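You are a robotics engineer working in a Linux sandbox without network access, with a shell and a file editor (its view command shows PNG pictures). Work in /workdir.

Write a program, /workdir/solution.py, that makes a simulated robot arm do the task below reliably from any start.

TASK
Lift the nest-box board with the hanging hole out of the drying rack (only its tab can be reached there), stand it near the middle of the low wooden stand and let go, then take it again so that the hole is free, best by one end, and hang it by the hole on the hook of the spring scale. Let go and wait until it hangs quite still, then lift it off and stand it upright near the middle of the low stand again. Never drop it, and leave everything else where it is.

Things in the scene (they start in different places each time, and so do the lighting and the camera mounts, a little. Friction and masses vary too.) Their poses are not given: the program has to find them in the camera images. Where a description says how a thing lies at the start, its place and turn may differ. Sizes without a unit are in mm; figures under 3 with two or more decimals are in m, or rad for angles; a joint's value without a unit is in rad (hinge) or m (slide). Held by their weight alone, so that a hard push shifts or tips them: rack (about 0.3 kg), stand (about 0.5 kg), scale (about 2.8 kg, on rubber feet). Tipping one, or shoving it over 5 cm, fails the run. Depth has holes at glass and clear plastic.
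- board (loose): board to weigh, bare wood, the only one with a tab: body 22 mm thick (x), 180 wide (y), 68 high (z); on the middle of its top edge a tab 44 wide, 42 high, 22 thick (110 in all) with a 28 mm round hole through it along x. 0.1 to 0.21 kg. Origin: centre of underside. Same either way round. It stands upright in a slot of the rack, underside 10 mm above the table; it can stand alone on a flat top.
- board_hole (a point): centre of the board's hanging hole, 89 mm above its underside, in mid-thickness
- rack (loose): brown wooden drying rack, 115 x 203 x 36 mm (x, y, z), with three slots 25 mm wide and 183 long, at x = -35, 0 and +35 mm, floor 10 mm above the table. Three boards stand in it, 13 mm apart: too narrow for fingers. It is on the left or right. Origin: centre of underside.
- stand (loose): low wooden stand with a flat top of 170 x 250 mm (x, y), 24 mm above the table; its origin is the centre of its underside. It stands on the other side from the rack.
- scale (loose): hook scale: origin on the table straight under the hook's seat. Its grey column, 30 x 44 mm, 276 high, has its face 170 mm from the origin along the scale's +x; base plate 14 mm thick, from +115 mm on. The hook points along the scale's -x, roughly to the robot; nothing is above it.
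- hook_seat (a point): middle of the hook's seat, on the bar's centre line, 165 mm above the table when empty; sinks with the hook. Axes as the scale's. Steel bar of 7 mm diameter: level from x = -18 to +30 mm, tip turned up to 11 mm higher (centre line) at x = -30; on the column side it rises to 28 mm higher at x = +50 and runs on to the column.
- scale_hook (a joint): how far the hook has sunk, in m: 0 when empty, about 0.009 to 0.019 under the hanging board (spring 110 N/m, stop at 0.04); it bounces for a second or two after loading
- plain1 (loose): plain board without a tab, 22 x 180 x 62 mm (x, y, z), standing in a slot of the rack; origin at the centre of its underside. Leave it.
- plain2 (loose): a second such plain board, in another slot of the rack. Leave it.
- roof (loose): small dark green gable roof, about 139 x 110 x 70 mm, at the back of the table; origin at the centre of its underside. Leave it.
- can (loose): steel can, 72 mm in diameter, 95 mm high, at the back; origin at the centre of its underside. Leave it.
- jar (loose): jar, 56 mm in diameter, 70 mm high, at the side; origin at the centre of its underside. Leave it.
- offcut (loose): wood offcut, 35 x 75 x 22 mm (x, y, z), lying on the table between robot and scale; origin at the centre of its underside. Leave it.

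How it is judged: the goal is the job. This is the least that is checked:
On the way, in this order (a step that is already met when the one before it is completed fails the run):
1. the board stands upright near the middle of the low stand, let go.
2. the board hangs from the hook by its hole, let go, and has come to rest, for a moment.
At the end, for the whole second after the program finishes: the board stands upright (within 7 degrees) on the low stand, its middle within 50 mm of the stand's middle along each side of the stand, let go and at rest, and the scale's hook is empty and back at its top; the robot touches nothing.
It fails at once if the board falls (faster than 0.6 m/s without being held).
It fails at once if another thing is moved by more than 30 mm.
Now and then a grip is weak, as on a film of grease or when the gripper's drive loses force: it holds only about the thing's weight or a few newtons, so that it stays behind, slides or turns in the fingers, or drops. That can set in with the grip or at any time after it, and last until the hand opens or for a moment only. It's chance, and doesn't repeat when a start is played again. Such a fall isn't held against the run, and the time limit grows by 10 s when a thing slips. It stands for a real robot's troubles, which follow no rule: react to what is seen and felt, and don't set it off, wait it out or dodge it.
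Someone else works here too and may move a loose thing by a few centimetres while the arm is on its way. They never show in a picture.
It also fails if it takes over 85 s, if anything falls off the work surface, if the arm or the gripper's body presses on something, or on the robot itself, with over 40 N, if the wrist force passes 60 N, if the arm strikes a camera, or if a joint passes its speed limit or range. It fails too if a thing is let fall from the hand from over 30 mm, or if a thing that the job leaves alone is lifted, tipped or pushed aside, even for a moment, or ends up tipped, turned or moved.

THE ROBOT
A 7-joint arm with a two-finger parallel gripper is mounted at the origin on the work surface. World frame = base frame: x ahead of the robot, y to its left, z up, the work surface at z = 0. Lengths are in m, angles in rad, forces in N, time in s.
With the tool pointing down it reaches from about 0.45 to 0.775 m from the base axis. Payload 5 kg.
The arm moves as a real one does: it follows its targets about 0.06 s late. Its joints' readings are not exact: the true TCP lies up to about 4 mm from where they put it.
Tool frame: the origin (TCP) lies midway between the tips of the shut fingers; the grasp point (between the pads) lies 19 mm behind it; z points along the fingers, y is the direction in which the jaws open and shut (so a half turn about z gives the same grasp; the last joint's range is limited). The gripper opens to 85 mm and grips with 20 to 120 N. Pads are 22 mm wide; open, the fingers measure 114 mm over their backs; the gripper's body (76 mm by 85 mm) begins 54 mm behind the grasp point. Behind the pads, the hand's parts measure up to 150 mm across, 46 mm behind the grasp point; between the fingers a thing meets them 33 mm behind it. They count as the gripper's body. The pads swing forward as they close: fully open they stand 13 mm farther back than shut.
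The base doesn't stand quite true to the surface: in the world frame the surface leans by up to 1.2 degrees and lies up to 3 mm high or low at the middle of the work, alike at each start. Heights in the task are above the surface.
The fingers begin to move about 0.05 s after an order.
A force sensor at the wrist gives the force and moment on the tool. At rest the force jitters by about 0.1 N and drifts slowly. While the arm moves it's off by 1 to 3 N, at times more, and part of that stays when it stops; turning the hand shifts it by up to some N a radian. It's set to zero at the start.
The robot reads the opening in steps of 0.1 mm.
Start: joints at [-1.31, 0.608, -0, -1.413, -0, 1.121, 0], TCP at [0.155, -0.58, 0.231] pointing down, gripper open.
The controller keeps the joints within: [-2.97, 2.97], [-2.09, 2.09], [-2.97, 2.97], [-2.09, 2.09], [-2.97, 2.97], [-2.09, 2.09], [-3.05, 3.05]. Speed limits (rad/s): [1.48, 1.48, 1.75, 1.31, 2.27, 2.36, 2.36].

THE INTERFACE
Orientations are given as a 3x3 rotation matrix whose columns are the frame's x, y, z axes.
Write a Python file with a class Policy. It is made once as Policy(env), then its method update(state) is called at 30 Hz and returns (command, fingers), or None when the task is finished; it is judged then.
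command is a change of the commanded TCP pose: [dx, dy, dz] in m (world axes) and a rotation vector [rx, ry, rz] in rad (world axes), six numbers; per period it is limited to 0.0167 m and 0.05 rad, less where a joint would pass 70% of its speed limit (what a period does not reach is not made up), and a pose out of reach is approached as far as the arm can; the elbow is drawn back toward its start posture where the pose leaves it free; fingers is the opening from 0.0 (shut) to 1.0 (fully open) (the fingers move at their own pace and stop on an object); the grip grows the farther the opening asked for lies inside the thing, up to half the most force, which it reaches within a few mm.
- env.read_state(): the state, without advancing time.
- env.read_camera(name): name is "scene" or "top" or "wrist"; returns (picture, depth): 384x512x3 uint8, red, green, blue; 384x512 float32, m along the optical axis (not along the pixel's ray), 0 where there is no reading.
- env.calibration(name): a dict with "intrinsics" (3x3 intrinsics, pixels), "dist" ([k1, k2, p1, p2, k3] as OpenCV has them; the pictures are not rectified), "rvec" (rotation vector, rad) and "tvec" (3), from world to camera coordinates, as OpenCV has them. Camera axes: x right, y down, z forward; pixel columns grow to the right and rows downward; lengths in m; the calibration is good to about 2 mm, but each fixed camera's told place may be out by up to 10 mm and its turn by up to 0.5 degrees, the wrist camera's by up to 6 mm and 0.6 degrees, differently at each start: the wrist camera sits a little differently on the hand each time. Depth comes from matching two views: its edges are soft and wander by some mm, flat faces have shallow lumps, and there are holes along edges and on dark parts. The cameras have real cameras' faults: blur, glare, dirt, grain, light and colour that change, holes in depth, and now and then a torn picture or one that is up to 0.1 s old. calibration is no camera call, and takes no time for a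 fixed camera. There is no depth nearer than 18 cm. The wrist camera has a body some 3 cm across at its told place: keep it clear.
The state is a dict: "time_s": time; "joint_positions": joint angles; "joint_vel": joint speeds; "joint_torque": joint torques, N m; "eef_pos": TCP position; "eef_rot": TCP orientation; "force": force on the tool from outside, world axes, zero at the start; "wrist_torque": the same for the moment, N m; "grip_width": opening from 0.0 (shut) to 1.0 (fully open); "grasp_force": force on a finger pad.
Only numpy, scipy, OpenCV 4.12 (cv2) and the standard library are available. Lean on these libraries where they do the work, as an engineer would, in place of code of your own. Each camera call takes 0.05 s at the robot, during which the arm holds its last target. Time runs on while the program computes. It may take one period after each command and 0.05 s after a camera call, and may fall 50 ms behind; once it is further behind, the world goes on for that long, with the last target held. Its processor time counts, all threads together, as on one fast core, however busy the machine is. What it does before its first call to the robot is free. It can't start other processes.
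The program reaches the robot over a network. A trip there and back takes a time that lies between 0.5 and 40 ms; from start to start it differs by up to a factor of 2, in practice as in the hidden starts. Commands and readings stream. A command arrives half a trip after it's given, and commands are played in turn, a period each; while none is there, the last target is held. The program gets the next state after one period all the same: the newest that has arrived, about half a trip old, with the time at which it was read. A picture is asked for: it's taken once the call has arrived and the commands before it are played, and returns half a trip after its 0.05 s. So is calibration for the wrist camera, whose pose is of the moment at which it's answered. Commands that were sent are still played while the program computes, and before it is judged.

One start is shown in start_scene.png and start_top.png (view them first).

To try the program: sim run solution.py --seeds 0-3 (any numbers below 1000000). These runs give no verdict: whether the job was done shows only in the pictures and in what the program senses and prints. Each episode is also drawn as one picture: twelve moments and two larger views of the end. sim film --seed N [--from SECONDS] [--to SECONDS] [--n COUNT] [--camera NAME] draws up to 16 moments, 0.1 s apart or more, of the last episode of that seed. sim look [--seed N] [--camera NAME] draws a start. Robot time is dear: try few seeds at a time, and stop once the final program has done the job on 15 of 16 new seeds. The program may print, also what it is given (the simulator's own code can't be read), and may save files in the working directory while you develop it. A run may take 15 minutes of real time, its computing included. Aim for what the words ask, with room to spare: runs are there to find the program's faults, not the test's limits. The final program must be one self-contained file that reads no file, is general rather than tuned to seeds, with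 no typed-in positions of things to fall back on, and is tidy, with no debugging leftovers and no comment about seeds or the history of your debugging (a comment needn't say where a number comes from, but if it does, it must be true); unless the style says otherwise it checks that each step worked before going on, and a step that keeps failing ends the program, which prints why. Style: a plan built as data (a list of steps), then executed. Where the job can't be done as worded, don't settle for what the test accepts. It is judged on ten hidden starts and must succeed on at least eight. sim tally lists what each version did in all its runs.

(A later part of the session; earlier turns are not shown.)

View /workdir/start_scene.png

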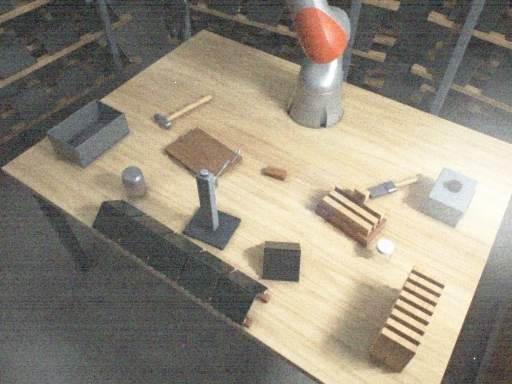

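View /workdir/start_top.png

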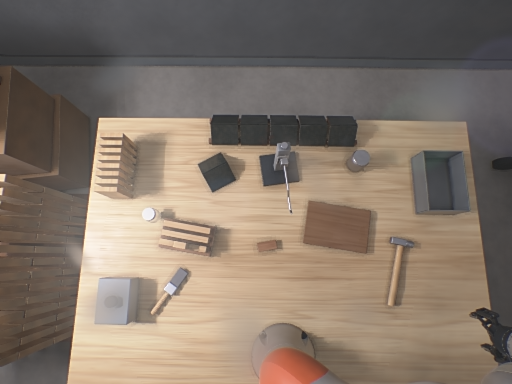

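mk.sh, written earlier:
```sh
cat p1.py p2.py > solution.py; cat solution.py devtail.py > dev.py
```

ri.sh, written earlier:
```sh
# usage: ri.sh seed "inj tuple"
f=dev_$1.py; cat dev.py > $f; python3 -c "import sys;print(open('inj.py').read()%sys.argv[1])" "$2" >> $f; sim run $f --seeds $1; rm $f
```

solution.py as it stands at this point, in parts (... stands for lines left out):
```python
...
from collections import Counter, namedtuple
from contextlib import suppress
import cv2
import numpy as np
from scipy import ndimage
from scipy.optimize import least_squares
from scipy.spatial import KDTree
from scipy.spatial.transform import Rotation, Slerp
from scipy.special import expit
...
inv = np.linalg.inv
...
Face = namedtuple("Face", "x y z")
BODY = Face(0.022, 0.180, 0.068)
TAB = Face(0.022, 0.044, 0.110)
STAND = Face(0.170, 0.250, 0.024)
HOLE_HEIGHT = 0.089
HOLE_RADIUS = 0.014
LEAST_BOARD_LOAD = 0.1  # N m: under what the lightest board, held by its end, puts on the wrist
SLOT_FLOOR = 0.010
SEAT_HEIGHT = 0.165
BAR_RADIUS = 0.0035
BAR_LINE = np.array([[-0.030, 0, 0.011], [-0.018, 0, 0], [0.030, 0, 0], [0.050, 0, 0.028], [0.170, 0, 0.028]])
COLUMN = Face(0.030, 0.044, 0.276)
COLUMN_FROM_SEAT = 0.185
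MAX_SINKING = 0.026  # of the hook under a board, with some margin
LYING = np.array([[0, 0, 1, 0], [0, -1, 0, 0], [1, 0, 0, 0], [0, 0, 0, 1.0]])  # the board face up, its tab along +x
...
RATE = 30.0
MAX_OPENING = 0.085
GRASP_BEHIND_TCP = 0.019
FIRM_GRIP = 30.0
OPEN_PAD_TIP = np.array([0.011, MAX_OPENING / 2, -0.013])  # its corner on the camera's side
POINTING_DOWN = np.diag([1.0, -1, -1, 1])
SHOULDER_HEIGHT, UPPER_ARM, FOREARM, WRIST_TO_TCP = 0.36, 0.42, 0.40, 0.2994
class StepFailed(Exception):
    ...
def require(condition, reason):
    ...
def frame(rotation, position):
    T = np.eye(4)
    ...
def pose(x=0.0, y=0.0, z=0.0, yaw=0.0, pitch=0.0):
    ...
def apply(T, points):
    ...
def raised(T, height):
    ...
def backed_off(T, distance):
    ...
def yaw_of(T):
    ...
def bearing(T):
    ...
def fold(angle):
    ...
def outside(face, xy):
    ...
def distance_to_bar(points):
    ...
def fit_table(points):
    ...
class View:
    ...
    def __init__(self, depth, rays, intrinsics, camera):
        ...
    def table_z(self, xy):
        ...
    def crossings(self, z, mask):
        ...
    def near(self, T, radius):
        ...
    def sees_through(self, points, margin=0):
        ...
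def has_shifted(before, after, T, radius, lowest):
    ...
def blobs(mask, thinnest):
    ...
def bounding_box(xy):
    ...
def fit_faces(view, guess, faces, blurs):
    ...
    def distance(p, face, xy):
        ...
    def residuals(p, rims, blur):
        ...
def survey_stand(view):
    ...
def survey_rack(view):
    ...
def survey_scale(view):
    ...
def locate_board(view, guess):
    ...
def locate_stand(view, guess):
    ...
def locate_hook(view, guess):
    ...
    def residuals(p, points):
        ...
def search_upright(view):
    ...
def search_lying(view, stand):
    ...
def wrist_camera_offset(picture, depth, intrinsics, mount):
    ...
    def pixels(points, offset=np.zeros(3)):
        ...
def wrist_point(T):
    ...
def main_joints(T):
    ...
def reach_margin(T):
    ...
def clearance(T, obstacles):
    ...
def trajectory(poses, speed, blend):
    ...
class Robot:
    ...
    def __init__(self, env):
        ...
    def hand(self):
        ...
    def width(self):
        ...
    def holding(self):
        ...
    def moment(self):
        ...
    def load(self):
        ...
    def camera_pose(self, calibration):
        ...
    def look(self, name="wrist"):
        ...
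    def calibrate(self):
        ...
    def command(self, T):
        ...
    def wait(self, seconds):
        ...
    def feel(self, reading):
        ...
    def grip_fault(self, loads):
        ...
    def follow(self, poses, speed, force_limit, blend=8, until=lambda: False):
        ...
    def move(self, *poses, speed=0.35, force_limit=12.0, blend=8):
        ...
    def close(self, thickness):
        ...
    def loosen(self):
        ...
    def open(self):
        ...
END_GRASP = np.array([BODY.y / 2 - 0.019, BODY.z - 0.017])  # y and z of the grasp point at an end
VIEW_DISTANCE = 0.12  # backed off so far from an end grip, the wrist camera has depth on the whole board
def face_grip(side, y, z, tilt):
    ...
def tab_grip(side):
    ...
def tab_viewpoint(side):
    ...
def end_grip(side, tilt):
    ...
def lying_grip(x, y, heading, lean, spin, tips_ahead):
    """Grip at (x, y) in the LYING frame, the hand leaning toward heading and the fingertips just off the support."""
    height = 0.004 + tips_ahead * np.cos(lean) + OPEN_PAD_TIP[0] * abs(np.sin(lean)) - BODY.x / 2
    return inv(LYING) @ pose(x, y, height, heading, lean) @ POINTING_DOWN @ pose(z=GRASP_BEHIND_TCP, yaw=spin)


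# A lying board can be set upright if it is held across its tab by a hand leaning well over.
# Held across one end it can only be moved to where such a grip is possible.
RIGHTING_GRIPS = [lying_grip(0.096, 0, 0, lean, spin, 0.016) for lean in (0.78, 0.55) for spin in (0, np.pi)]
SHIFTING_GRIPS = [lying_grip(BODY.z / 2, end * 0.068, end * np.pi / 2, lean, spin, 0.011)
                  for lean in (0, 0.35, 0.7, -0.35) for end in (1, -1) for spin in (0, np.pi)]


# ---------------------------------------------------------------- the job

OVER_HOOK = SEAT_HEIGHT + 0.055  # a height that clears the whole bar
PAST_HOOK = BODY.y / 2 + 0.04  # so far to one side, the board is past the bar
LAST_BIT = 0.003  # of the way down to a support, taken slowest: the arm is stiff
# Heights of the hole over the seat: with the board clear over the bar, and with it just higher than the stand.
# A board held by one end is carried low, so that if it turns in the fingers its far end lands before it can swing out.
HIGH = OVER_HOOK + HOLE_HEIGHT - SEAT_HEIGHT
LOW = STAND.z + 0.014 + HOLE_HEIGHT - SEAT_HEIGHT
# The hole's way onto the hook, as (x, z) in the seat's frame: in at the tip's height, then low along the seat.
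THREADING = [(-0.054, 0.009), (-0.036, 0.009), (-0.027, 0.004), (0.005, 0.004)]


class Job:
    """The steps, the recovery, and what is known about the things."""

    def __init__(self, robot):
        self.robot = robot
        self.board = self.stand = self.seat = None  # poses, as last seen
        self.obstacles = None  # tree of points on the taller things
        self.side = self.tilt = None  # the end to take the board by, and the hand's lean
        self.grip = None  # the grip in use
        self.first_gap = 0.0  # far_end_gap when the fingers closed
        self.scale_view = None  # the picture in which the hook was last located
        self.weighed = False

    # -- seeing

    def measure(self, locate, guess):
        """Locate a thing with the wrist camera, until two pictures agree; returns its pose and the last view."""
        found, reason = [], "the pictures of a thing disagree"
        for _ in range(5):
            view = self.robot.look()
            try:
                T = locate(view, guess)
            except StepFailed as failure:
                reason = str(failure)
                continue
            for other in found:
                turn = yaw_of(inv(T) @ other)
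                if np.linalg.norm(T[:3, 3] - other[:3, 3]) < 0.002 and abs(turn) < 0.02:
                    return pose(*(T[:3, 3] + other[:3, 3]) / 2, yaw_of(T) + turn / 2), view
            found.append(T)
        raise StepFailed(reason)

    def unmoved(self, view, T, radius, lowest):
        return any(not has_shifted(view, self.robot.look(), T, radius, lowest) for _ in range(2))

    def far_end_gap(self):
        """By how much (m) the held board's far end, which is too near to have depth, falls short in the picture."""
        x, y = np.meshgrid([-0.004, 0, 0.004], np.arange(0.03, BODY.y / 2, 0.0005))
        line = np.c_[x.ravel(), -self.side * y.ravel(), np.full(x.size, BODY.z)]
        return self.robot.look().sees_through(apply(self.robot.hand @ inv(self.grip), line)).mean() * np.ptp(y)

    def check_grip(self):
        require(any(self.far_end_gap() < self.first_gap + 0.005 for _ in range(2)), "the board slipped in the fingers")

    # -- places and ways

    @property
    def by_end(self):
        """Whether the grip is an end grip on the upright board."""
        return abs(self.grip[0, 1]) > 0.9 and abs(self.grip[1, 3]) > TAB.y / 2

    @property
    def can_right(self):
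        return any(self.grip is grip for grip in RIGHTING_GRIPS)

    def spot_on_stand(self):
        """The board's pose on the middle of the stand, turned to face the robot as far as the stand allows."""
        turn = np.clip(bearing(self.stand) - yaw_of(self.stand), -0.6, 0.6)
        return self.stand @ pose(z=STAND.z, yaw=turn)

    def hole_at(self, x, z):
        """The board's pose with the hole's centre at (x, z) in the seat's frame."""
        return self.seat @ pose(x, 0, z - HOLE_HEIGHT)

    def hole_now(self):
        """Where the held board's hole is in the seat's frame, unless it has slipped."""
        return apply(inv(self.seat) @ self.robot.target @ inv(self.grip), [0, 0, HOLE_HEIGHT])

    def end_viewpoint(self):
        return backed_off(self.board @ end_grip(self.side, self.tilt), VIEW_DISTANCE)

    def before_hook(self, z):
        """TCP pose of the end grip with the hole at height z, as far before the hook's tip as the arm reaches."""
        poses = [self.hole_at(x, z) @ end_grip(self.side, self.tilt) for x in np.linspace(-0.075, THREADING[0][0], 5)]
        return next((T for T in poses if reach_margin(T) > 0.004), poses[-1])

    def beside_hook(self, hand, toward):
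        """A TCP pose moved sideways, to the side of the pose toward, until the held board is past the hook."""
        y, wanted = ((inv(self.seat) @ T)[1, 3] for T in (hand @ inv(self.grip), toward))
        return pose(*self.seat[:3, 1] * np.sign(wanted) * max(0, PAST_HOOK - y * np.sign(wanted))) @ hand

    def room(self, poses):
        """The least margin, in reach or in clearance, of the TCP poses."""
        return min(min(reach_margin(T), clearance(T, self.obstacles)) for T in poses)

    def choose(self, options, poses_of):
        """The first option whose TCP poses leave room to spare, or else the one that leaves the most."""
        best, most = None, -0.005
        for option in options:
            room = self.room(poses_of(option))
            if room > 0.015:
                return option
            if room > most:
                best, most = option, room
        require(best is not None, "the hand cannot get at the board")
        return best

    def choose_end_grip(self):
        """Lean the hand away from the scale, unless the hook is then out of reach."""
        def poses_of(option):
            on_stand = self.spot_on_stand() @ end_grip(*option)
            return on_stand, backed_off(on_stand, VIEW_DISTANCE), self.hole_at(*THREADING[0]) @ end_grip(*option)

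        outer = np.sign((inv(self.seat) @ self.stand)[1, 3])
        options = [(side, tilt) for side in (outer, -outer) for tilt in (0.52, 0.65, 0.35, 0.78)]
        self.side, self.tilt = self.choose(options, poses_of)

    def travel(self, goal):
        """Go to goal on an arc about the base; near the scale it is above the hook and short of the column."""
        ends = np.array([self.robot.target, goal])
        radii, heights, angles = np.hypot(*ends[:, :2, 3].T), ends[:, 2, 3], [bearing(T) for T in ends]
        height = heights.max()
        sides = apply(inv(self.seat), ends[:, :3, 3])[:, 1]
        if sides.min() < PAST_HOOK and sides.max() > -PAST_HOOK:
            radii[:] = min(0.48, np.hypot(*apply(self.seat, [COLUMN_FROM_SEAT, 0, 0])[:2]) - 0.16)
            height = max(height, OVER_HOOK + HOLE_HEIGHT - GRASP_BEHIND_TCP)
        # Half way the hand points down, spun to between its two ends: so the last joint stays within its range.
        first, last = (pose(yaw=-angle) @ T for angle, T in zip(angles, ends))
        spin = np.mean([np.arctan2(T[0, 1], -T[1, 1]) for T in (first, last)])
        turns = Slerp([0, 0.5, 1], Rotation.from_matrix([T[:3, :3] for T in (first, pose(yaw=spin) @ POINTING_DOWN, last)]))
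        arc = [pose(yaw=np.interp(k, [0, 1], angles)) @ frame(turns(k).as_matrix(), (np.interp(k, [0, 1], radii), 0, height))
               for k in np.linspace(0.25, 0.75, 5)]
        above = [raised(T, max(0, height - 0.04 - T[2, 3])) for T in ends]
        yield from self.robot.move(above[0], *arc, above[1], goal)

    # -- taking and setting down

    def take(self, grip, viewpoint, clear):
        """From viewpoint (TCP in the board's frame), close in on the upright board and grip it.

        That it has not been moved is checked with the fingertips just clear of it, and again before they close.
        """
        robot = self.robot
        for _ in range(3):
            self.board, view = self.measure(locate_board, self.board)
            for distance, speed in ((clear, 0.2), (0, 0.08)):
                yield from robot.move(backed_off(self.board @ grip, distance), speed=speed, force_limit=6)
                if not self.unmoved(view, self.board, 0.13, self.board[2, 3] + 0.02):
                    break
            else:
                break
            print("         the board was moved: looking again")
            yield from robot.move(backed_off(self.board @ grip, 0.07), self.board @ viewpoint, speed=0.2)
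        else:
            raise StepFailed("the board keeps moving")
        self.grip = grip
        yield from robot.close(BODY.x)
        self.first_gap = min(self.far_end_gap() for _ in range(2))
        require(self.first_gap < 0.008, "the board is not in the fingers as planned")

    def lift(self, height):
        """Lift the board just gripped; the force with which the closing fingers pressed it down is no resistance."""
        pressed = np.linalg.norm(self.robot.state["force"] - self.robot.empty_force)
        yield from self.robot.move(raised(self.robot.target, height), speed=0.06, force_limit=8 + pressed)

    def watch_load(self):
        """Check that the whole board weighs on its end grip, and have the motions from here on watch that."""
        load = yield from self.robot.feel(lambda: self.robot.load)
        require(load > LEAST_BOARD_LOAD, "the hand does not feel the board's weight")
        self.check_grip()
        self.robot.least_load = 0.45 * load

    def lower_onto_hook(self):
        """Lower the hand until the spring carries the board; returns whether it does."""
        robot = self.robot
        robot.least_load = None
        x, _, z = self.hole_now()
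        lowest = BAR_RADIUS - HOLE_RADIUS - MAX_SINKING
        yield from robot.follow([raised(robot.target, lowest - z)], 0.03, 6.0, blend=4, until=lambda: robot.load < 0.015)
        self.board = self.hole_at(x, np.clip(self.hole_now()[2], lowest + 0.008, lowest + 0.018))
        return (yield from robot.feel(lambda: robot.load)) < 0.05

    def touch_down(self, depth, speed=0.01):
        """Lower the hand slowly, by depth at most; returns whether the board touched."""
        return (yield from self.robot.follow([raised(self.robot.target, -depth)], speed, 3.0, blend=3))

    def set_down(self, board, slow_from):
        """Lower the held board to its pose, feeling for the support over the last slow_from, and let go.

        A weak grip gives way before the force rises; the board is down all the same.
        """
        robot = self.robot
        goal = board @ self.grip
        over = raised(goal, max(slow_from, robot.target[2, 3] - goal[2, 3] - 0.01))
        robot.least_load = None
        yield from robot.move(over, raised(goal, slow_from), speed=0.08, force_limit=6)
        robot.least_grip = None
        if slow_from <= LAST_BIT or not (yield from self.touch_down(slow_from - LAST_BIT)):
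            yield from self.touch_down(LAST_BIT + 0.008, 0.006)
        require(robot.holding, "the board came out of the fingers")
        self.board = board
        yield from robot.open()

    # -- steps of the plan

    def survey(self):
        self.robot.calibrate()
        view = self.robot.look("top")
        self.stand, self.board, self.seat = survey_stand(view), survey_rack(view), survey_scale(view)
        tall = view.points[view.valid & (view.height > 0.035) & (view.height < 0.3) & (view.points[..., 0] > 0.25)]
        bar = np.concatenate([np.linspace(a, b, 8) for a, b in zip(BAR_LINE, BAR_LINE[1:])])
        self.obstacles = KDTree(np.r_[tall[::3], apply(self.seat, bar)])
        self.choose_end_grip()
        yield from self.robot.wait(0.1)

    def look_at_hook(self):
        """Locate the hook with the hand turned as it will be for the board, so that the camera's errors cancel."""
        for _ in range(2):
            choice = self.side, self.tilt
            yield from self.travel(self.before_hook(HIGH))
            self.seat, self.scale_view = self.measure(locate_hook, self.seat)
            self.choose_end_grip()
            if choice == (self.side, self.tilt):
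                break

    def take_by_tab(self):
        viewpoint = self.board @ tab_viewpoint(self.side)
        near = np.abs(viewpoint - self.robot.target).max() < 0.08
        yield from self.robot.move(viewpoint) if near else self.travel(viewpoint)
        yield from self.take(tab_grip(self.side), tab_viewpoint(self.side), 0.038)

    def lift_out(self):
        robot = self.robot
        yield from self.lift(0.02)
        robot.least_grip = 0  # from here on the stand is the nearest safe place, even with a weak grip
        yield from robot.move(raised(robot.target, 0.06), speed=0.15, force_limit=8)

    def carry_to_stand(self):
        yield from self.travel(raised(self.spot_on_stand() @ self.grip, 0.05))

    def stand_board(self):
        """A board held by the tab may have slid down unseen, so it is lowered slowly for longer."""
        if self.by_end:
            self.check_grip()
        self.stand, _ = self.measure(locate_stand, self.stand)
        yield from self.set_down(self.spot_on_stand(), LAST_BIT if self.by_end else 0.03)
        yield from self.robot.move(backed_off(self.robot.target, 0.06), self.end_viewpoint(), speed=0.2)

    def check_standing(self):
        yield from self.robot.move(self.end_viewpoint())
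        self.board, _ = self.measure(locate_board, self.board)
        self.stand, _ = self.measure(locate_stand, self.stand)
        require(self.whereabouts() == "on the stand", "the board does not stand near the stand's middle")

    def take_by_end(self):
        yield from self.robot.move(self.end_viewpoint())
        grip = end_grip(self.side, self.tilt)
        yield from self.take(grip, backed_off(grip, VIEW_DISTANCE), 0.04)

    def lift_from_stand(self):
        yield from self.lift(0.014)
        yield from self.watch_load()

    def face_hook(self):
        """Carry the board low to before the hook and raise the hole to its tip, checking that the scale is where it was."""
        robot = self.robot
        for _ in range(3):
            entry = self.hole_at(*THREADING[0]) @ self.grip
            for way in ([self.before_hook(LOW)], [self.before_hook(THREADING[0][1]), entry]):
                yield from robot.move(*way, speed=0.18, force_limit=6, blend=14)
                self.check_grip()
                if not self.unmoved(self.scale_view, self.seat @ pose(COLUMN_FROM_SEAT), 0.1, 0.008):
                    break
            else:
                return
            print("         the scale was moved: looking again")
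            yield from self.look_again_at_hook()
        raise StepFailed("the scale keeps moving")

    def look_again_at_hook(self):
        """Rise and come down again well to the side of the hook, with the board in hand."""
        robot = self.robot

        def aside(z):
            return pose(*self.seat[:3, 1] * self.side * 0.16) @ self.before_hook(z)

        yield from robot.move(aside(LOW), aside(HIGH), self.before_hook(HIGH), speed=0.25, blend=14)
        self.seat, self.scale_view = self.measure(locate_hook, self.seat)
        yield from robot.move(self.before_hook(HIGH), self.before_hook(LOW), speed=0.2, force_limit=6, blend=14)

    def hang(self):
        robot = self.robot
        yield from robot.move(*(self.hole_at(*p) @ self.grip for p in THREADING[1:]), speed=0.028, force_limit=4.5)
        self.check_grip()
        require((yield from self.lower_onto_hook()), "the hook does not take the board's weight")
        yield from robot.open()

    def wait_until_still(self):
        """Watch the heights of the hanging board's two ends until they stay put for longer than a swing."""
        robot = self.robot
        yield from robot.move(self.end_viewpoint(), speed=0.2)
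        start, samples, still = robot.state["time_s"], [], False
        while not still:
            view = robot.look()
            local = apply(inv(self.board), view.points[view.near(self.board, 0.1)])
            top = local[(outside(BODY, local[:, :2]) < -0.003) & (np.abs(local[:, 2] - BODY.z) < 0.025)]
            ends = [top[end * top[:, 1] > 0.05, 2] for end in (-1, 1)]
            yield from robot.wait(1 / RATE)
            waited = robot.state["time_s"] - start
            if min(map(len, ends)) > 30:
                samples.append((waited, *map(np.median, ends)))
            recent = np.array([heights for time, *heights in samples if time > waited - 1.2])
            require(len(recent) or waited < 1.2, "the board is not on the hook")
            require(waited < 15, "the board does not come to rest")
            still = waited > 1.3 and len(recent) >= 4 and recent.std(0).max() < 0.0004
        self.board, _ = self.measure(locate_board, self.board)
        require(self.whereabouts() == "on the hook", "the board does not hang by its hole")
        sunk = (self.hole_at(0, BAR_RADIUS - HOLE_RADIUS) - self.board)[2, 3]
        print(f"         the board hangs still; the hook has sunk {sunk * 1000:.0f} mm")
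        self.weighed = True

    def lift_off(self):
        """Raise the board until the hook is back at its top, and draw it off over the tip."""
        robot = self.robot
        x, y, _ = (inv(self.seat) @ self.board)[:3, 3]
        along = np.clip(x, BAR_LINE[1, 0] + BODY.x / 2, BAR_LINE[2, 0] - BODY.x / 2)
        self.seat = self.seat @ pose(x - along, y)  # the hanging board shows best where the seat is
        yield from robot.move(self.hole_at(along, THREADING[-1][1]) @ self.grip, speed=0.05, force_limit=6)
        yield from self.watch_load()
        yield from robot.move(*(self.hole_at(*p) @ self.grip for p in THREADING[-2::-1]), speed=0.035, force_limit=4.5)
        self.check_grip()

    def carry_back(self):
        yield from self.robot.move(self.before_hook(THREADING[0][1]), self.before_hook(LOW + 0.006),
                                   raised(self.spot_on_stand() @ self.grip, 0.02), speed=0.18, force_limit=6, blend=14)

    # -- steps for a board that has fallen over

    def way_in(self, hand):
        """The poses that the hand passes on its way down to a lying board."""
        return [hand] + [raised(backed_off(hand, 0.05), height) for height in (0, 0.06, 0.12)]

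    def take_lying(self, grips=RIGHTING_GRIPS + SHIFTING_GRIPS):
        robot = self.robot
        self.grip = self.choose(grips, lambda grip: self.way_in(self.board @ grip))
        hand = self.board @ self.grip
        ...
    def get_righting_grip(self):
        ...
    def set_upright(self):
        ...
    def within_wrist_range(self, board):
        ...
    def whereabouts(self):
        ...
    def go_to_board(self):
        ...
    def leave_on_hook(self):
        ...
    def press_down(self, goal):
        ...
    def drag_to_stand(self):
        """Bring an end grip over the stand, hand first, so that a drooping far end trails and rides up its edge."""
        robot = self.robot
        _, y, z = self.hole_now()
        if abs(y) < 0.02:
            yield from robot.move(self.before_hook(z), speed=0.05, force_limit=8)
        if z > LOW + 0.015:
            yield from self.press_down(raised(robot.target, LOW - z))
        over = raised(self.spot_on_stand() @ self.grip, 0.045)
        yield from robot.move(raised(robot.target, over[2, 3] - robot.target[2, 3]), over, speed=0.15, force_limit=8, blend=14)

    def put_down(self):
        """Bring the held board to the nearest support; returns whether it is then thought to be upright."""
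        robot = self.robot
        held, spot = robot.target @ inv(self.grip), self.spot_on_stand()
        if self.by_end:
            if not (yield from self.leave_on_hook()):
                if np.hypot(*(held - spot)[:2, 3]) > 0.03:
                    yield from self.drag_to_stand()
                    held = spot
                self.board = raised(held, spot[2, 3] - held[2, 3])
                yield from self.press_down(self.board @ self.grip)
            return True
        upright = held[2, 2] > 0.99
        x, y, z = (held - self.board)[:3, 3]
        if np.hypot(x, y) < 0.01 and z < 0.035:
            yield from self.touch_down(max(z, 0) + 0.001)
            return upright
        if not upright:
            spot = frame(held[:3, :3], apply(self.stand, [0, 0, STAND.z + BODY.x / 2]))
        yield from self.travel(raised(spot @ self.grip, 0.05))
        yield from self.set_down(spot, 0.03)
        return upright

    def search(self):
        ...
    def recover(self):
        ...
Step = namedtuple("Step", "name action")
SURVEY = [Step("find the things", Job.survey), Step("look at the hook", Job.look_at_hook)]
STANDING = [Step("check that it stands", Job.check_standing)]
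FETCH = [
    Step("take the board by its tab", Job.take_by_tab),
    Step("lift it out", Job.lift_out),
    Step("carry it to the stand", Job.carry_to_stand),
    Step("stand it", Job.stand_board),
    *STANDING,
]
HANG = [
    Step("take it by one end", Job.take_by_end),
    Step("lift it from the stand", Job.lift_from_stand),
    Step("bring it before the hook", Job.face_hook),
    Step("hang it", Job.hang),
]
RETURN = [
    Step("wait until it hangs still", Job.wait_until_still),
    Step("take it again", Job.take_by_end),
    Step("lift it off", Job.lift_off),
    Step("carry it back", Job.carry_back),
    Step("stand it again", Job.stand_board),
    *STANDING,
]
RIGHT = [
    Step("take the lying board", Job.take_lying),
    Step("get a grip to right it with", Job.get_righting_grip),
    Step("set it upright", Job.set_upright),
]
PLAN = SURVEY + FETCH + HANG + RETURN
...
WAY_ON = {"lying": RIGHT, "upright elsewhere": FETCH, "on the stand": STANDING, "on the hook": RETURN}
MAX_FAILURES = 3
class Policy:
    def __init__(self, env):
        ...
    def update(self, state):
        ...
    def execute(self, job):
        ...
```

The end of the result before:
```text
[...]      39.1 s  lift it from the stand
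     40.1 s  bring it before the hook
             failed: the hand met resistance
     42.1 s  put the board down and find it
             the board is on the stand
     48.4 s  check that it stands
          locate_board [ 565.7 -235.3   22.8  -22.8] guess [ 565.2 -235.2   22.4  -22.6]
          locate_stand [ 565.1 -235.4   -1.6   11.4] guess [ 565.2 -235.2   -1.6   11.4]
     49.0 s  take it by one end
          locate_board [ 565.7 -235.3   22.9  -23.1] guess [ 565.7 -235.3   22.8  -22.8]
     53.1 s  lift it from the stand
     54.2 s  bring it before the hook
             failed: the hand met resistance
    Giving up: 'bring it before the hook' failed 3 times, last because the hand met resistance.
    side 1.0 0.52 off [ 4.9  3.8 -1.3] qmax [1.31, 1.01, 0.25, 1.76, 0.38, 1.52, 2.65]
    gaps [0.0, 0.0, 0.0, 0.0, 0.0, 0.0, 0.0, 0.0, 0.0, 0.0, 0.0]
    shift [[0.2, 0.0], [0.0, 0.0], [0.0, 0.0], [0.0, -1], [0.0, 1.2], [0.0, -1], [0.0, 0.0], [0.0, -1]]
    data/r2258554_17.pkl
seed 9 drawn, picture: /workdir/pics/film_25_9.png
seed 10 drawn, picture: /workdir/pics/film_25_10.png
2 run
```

```bash
cd /workdir; python3 - <<'E'
def rep(s,a,b):
    assert s.count(a)==1,(s.count(a),a);return s.replace(a,b)
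def between(s,a,b,new):
    i=s.index(a);j=s.index(b,i);return s[:i]+new+s[j:]
s=open('p2.py').read()
s=between(s,"    def before_hook(self, z):","    def beside_hook",'''    def before_hook(self, z, farthest=0.075):
        """TCP pose of the end grip with the hole at height z, as far before the seat as the arm reaches."""
        grip = end_grip(self.side, self.tilt)
        poses = [self.hole_at(x, z) @ grip for x in np.linspace(-farthest, THREADING[0][0], 8)]
        return next((T for T in poses if reach_margin(T) > 0.004), poses[-1])

    def at_height(self, hand, z):
        """A TCP pose raised or lowered until the held board's hole is at height z over the seat."""
        return raised(hand, z - apply(inv(self.seat) @ hand @ inv(self.grip), [0, 0, HOLE_HEIGHT])[2])

''')
s=rep(s,"    def spot_on_stand(self):",'''    @property
    def stand_side(self):
        return np.sign((inv(self.seat) @ self.stand)[1, 3])

    @property
    def must_cross(self):
        """Whether the hand has to pass over the hook between the stand and its place beside the hook."""
        return self.side != self.stand_side

    def spot_on_stand(self):''')
s=rep(s,'''        outer = np.sign((inv(self.seat) @ self.stand)[1, 3])
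        options = [(side, tilt) for side in (outer, -outer) for tilt in (0.52, 0.65, 0.35, 0.78)]
        self.side, self.tilt = self.choose(options, poses_of)
''','''        tilts = (0.52, 0.65, 0.35, 0.78)
        side = self.stand_side
        if all(self.room(poses_of((side, tilt))) < 0.006 for tilt in tilts):
            side = -side
        self.side, self.tilt = self.choose([(side, tilt) for tilt in tilts], poses_of)
''')
s=between(s,"    def face_hook(self):","    def hang(self):",'''    def face_hook(self):
        """Bring the hole before the hook's tip, checking on the way that the scale is where it was seen."""
        robot = self.robot
        from_above = self.must_cross
        for _ in range(3):
            if from_above:
                yield from robot.move(self.at_height(robot.target, HIGH), self.before_hook(HIGH), speed=0.25, blend=14)
                self.seat, self.scale_view = self.measure(locate_hook, self.seat)
            level, entry = self.before_hook(THREADING[0][1]), self.hole_at(*THREADING[0]) @ self.grip
            ways = ([self.before_hook(HIGH), level], [entry]) if from_above else ([self.before_hook(LOW)], [level, entry])
            for way in ways:
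                yield from robot.move(*way, speed=0.18, force_limit=6, blend=14)
                self.check_grip()
                if not self.unmoved(self.scale_view, self.seat @ pose(COLUMN_FROM_SEAT), 0.1, 0.008):
                    break
            else:
                return
            print("         the scale was moved: looking again")
            yield from robot.move(self.before_hook(self.hole_now()[2], farthest=0.11), speed=0.1, force_limit=6)
            from_above = True
        raise StepFailed("the scale keeps moving")

''')
s=between(s,"    def carry_back(self):","    # -- steps for a board that",'''    def carry_back(self):
        over = raised(self.spot_on_stand() @ self.grip, 0.02)
        if self.must_cross:
            way = self.before_hook(HIGH), self.at_height(over, HIGH)
        else:
            way = self.before_hook(LOW + 0.006),
        yield from self.robot.move(self.before_hook(THREADING[0][1]), *way, over, speed=0.18, force_limit=6, blend=14)

''')
s=rep(s,'''        if z > LOW + 0.015:
            yield from self.press_down(raised(robot.target, LOW - z))
        over = raised(self.spot_on_stand() @ self.grip, 0.045)
        yield from robot.move(raised(robot.target, over[2, 3] - robot.target[2, 3]), over, speed=0.15, force_limit=8, blend=14)
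''','''        if self.must_cross:
            # The board may dangle; lowered from beyond the stand's middle, it is drawn level over its far corner.
            up = self.at_height(robot.target, HIGH)
            way = up, self.beside_hook(up, self.stand), self.spot_on_stand() @ pose(0, -self.side * 0.11, 0.14) @ self.grip
        else:
            if z > LOW + 0.015:
                yield from self.press_down(self.at_height(robot.target, LOW))
            way = self.at_height(robot.target, LOW + 0.03), self.at_height(self.spot_on_stand() @ self.grip, LOW + 0.03)
        yield from robot.move(*way, speed=0.15, force_limit=8, blend=14)
''')
s=rep(s,"""                if np.hypot(*(held - spot)[:2, 3]) > 0.03:""","""                if np.hypot(*(held - spot)[:2, 3]) > 0.03 or (held - spot)[2, 3] > 0.09:""")
s=rep(s,"# A board held by one end is carried low, so that if it turns in the fingers its far end lands before it can swing out.","# Where it can be, a board held by one end is carried low: if it turns in the fingers, its far end then lands\n# before it can swing out of them.")
open('p2.py','w').write(s)
s=open('inj.py').read()
s=s.replace("f=21.2","f=21.7");open('inj.py','w').write(s)
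E
sh mk.sh; sim run dev.py --seeds 10 | grep -v locate_stand;  sh ri.sh 11 "('bring it before the hook',0.9,'grease',99)" | grep -v '^shift\|locate_stand';  sh ri.sh 12 "('hang it',1.2,'grease',99)" | grep -v '^shift\|locate_stand'
```

```text
seed 10: ran (84.27 s, 2.42 s of it while the program computed)
  peaks (forces smoothed over 0.04 s; joint_speed as a share of its limit): {'wrist_N': 18.78, 'joint_speed': 0.67}
  printed:
      0.0 s  find the things
      0.6 s  look at the hook
          locate_hook [477.8 150.5 163.1 -17.1] guess [484.2 151.5 165.  -14.8]
      4.0 s  take the board by its tab
          locate_board [564.2 336.6   4.9 -12.6] guess [562.8 341.3  10.  -12.1]
      9.7 s  lift it out
     11.5 s  carry it to the stand
     14.5 s  stand it
     20.1 s  check that it stands
          locate_board [ 565.7 -234.8   22.9  -22.1] guess [ 565.3 -233.3   21.2  -22.4]
     20.1 s  take it by one end
          locate_board [ 565.9 -234.5   22.9  -22.5] guess [ 565.7 -234.8   22.9  -22.1]
     24.5 s  lift it from the stand
             failed: the board slipped in the fingers
     25.6 s  put the board down and find it
             the board is on the stand
     30.5 s  check that it stands
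          locate_board [ 566.9 -235.3   22.9  -22.6] guess [ 565.9 -234.5   22.4  -22.5]
     31.1 s  take it by one end
          locate_board [ 567.1 -235.2   22.9  -22. ] guess [ 566.9 -235.3   22.9  -22.6]
     35.5 s  lift it from the stand
     36.5 s  bring it before the hook
             failed: the hook's shape does not match the picture
     39.7 s  put the board down and find it
             the board is on the stand
     52.0 s  check that it stands
          locate_board [ 565.6 -236.    22.8  -22.6] guess [ 565.  -235.4   22.4  -22.6]
     52.5 s  take it by one end
          locate_board [ 565.6 -235.7   22.9  -23. ] guess [ 565.6 -236.    22.8  -22.6]
     56.7 s  lift it from the stand
     57.7 s  bring it before the hook
             failed: the hook's shape does not match the picture
     61.0 s  put the board down and find it
             the board is on the stand
     73.2 s  check that it stands
          locate_board [ 565.8 -235.6   22.8  -22.5] guess [ 565.1 -235.2   22.4  -22.6]
     73.8 s  take it by one end
          locate_board [ 565.9 -235.4   22.9  -22.8] guess [ 565.8 -235.6   22.8  -22.5]
     77.8 s  lift it from the stand
     78.9 s  bring it before the hook
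             failed: the hook's shape does not match the picture
    Giving up: 'bring it before the hook' failed 3 times, last because the hook's shape does not match the picture.
    side 1.0 0.52 off [ 4.9  3.8 -1.3] qmax [1.31, 1.01, 0.29, 1.81, 0.38, 1.52, 2.65]
    gaps [0.0, 0.0, 0.0, 0.0, 10.2, 10.9, 0.0, 0.0, 0.0, 0.0, 0.0, 0.0, 0.0, 0.0, 0.0]
    shift [[0.1, 0.0], [0.0, 0.0], [0.0, 2.0], [0.0, -1], [0.0, 0.0], [0.0, -1], [0.0, 0.7], [0.0, -1], [0.0, 0.0], [0.0, -1]]
    data/r2260169_18.pkl
seed 10 drawn, picture: /workdir/pics/film_26_10.png
1 run
seed 11: ran (106.2 s, 2.17 s of it while the program computed)
  peaks (forces smoothed over 0.04 s; joint_speed as a share of its limit): {'wrist_N': 24.43, 'joint_speed': 0.69}
  printed:
      0.0 s  find the things
      0.6 s  look at the hook
          locate_hook [ 464.2 -122.2  163.2    6.6] guess [ 460.  -121.8  165.     8.5]
      4.2 s  take the board by its tab
          locate_board [444.9 225.6   7.  -16.7] guess [432.8 225.4  10.  -15.8]
      9.8 s  lift it out
     11.6 s  carry it to the stand
     14.1 s  stand it
     20.8 s  check that it stands
          locate_board [ 413.6 -296.7   21.7  -36.1] guess [ 412.3 -296.3   19.8  -35.7]
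     20.8 s  take it by one end
          locate_board [ 413.6 -297.    21.6  -36. ] guess [ 413.6 -296.7   21.7  -36.1]
     25.1 s  lift it from the stand
     26.2 s  bring it before the hook
       >>> inject grease 27.1167
             failed: the hand met resistance
     27.5 s  put the board down and find it
          pad 28.0 2.8 21.8
          pad 29.0 4.0 21.77
          pad 30.0 4.1 21.78
          pad 31.0 4.0 21.79
             the board is on the stand
     32.9 s  check that it stands
          locate_board [ 414.7 -295.7   21.7  -35.5] guess [ 414.7 -295.1   21.3  -35.4]
     33.4 s  take it by one end
          locate_board [ 415.  -295.4   21.7  -35.5] guess [ 414.7 -295.7   21.7  -35.5]
     37.7 s  lift it from the stand
     38.8 s  bring it before the hook
     41.6 s  hang it
             failed: the hook does not take the board's weight
     45.9 s  put the board down and find it
             the board is on the stand
     56.6 s  check that it stands
          locate_board [ 414.9 -295.4   21.6  -35.5] guess [ 414.8 -295.    21.3  -35.4]
     57.2 s  take it by one end
          locate_board [ 415.  -295.4   21.7  -35.8] guess [ 414.9 -295.4   21.6  -35.5]
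     61.7 s  lift it from the stand
     62.8 s  bring it before the hook
     65.6 s  hang it
             failed: the hook does not take the board's weight
     69.9 s  put the board down and find it
             the board is on the stand
     80.6 s  check that it stands
          locate_board [ 415.2 -294.8   21.7  -35.5] guess [ 414.9 -295.    21.2  -35.4]
     81.2 s  take it by one end
          locate_board [ 415.2 -294.9   21.6  -35.4] guess [ 415.2 -294.8   21.7  -35.5]
     85.4 s  lift it from the stand
             failed: the board slipped in the fingers
     86.5 s  put the board down and find it
             the board is on the stand
     91.5 s  check that it stands
          locate_board [ 415.4 -295.2   21.7  -35.3] guess [ 415.2 -294.9   21.3  -35.4]
     92.1 s  take it by one end
          locate_board [ 415.4 -295.4   21.8  -35.4] guess [ 415.4 -295.2   21.7  -35.3]
     96.3 s  lift it from the stand
     97.4 s  bring it before the hook
    100.2 s  hang it
             failed: the hook does not take the board's weight
    Giving up: 'hang it' failed 3 times, last because the hook does not take the board's weight.
    side -1.0 0.52 off [ 6.  -1.8 -0.7] qmax [1.31, 0.87, 0.51, 1.9, 0.5, 1.36, 2.55]
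    gaps [0.0, 0.0, 0.0, 0.0, 0.0, 0.0, 0.0, 0.0, 0.0, 0.0, 0.0, 0.0, 0.0, 0.0, 0.0, 0.0, 0.0, 0.0, 0.0, 11.6, 11.6, 0.0, 0.0, 0.0, 0.0, 0.0, 0.0]
    shift [[0.2, 0.0], [0.2, 0.0], [0.2, 0.6], [0.2, -1], [0.1, 0.0], [0.1, -1], [0.5, 0.0], [0.7, 0.0], [0.0, 0.6], [0.0, -1], [0.5, 0.0], [0.7, 0.0], [0.0, 0.0], [0.0, -1], [0.0, 0.0], [0.0, -1], [0.4, 0.0], [0.6, 0.0]]
    data/r2261456_19.pkl
seed 11 drawn, picture: /workdir/pics/film_27_11.png
1 run
seed 12: ran (57.01 s, 1.53 s of it while the program computed)
  peaks (forces smoothed over 0.04 s; joint_speed as a share of its limit): {'wrist_N': 11.58, 'joint_speed': 0.67}
  printed:
      0.0 s  find the things
      0.6 s  look at the hook
          locate_hook [570.1  57.7 162.6  37.6] guess [579.9  73.1 165.   38.9]
      3.7 s  take the board by its tab
          locate_board [ 432.2 -218.8    7.5  -12. ] guess [ 432.8 -210.7   10.   -13.9]
      8.9 s  lift it out
     10.7 s  carry it to the stand
     13.6 s  stand it
     20.5 s  check that it stands
          locate_board [463.2 376.4  22.3  20.5] guess [461.7 375.6  20.9  20.4]
     20.5 s  take it by one end
          locate_board [463.2 376.3  22.2  20.7] guess [463.2 376.4  22.3  20.5]
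     24.8 s  lift it from the stand
     25.8 s  bring it before the hook
     29.8 s  hang it
       >>> inject grease 31.025
          pad 31.0 58.5 21.7
          pad 32.0 3.0 21.8
             failed: the board slipped in the fingers
     32.6 s  put the board down and find it
          pad 33.0 4.0 21.77
          pad 34.0 4.2 21.77
             the board is on the hook
     35.8 s  wait until it hangs still
          locate_board [574.7  61.7  49.1  37.4] guess [574.1  60.8  55.1  37.6]
             the board hangs still; the hook has sunk 14 mm
     41.0 s  take it again
          locate_board [574.5  61.5  49.1  37.5] guess [574.7  61.7  49.1  37.4]
     45.0 s  lift it off
     48.6 s  carry it back
     51.8 s  stand it again
     54.9 s  check that it stands
          locate_board [463.7 375.7  22.2  19.9] guess [462.9 373.9  22.   20.3]
    Done: the board was weighed and stands on the stand.
    side 1.0 0.52 off [-0.7  0.3  5.3] qmax [1.31, 1.09, 0.48, 2.08, 0.78, 1.48, 2.31]
    gaps [0.0, 0.0, 0.0, 0.0, 0.0, 0.0, 0.0, 37.4, 37.0, 3.1, 3.1, 3.1, 3.5, 3.1]
    shift [[0.2, 0.0], [0.0, 0.0], [0.0, 2.1], [0.0, -1], [0.3, 0.2], [0.5, 0.0], [0.2, 0.0], [0.3, -1]]
    data/r2262286_20.pkl
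seed 12 drawn, picture: /workdir/pics/film_28_12.png
1 run
```

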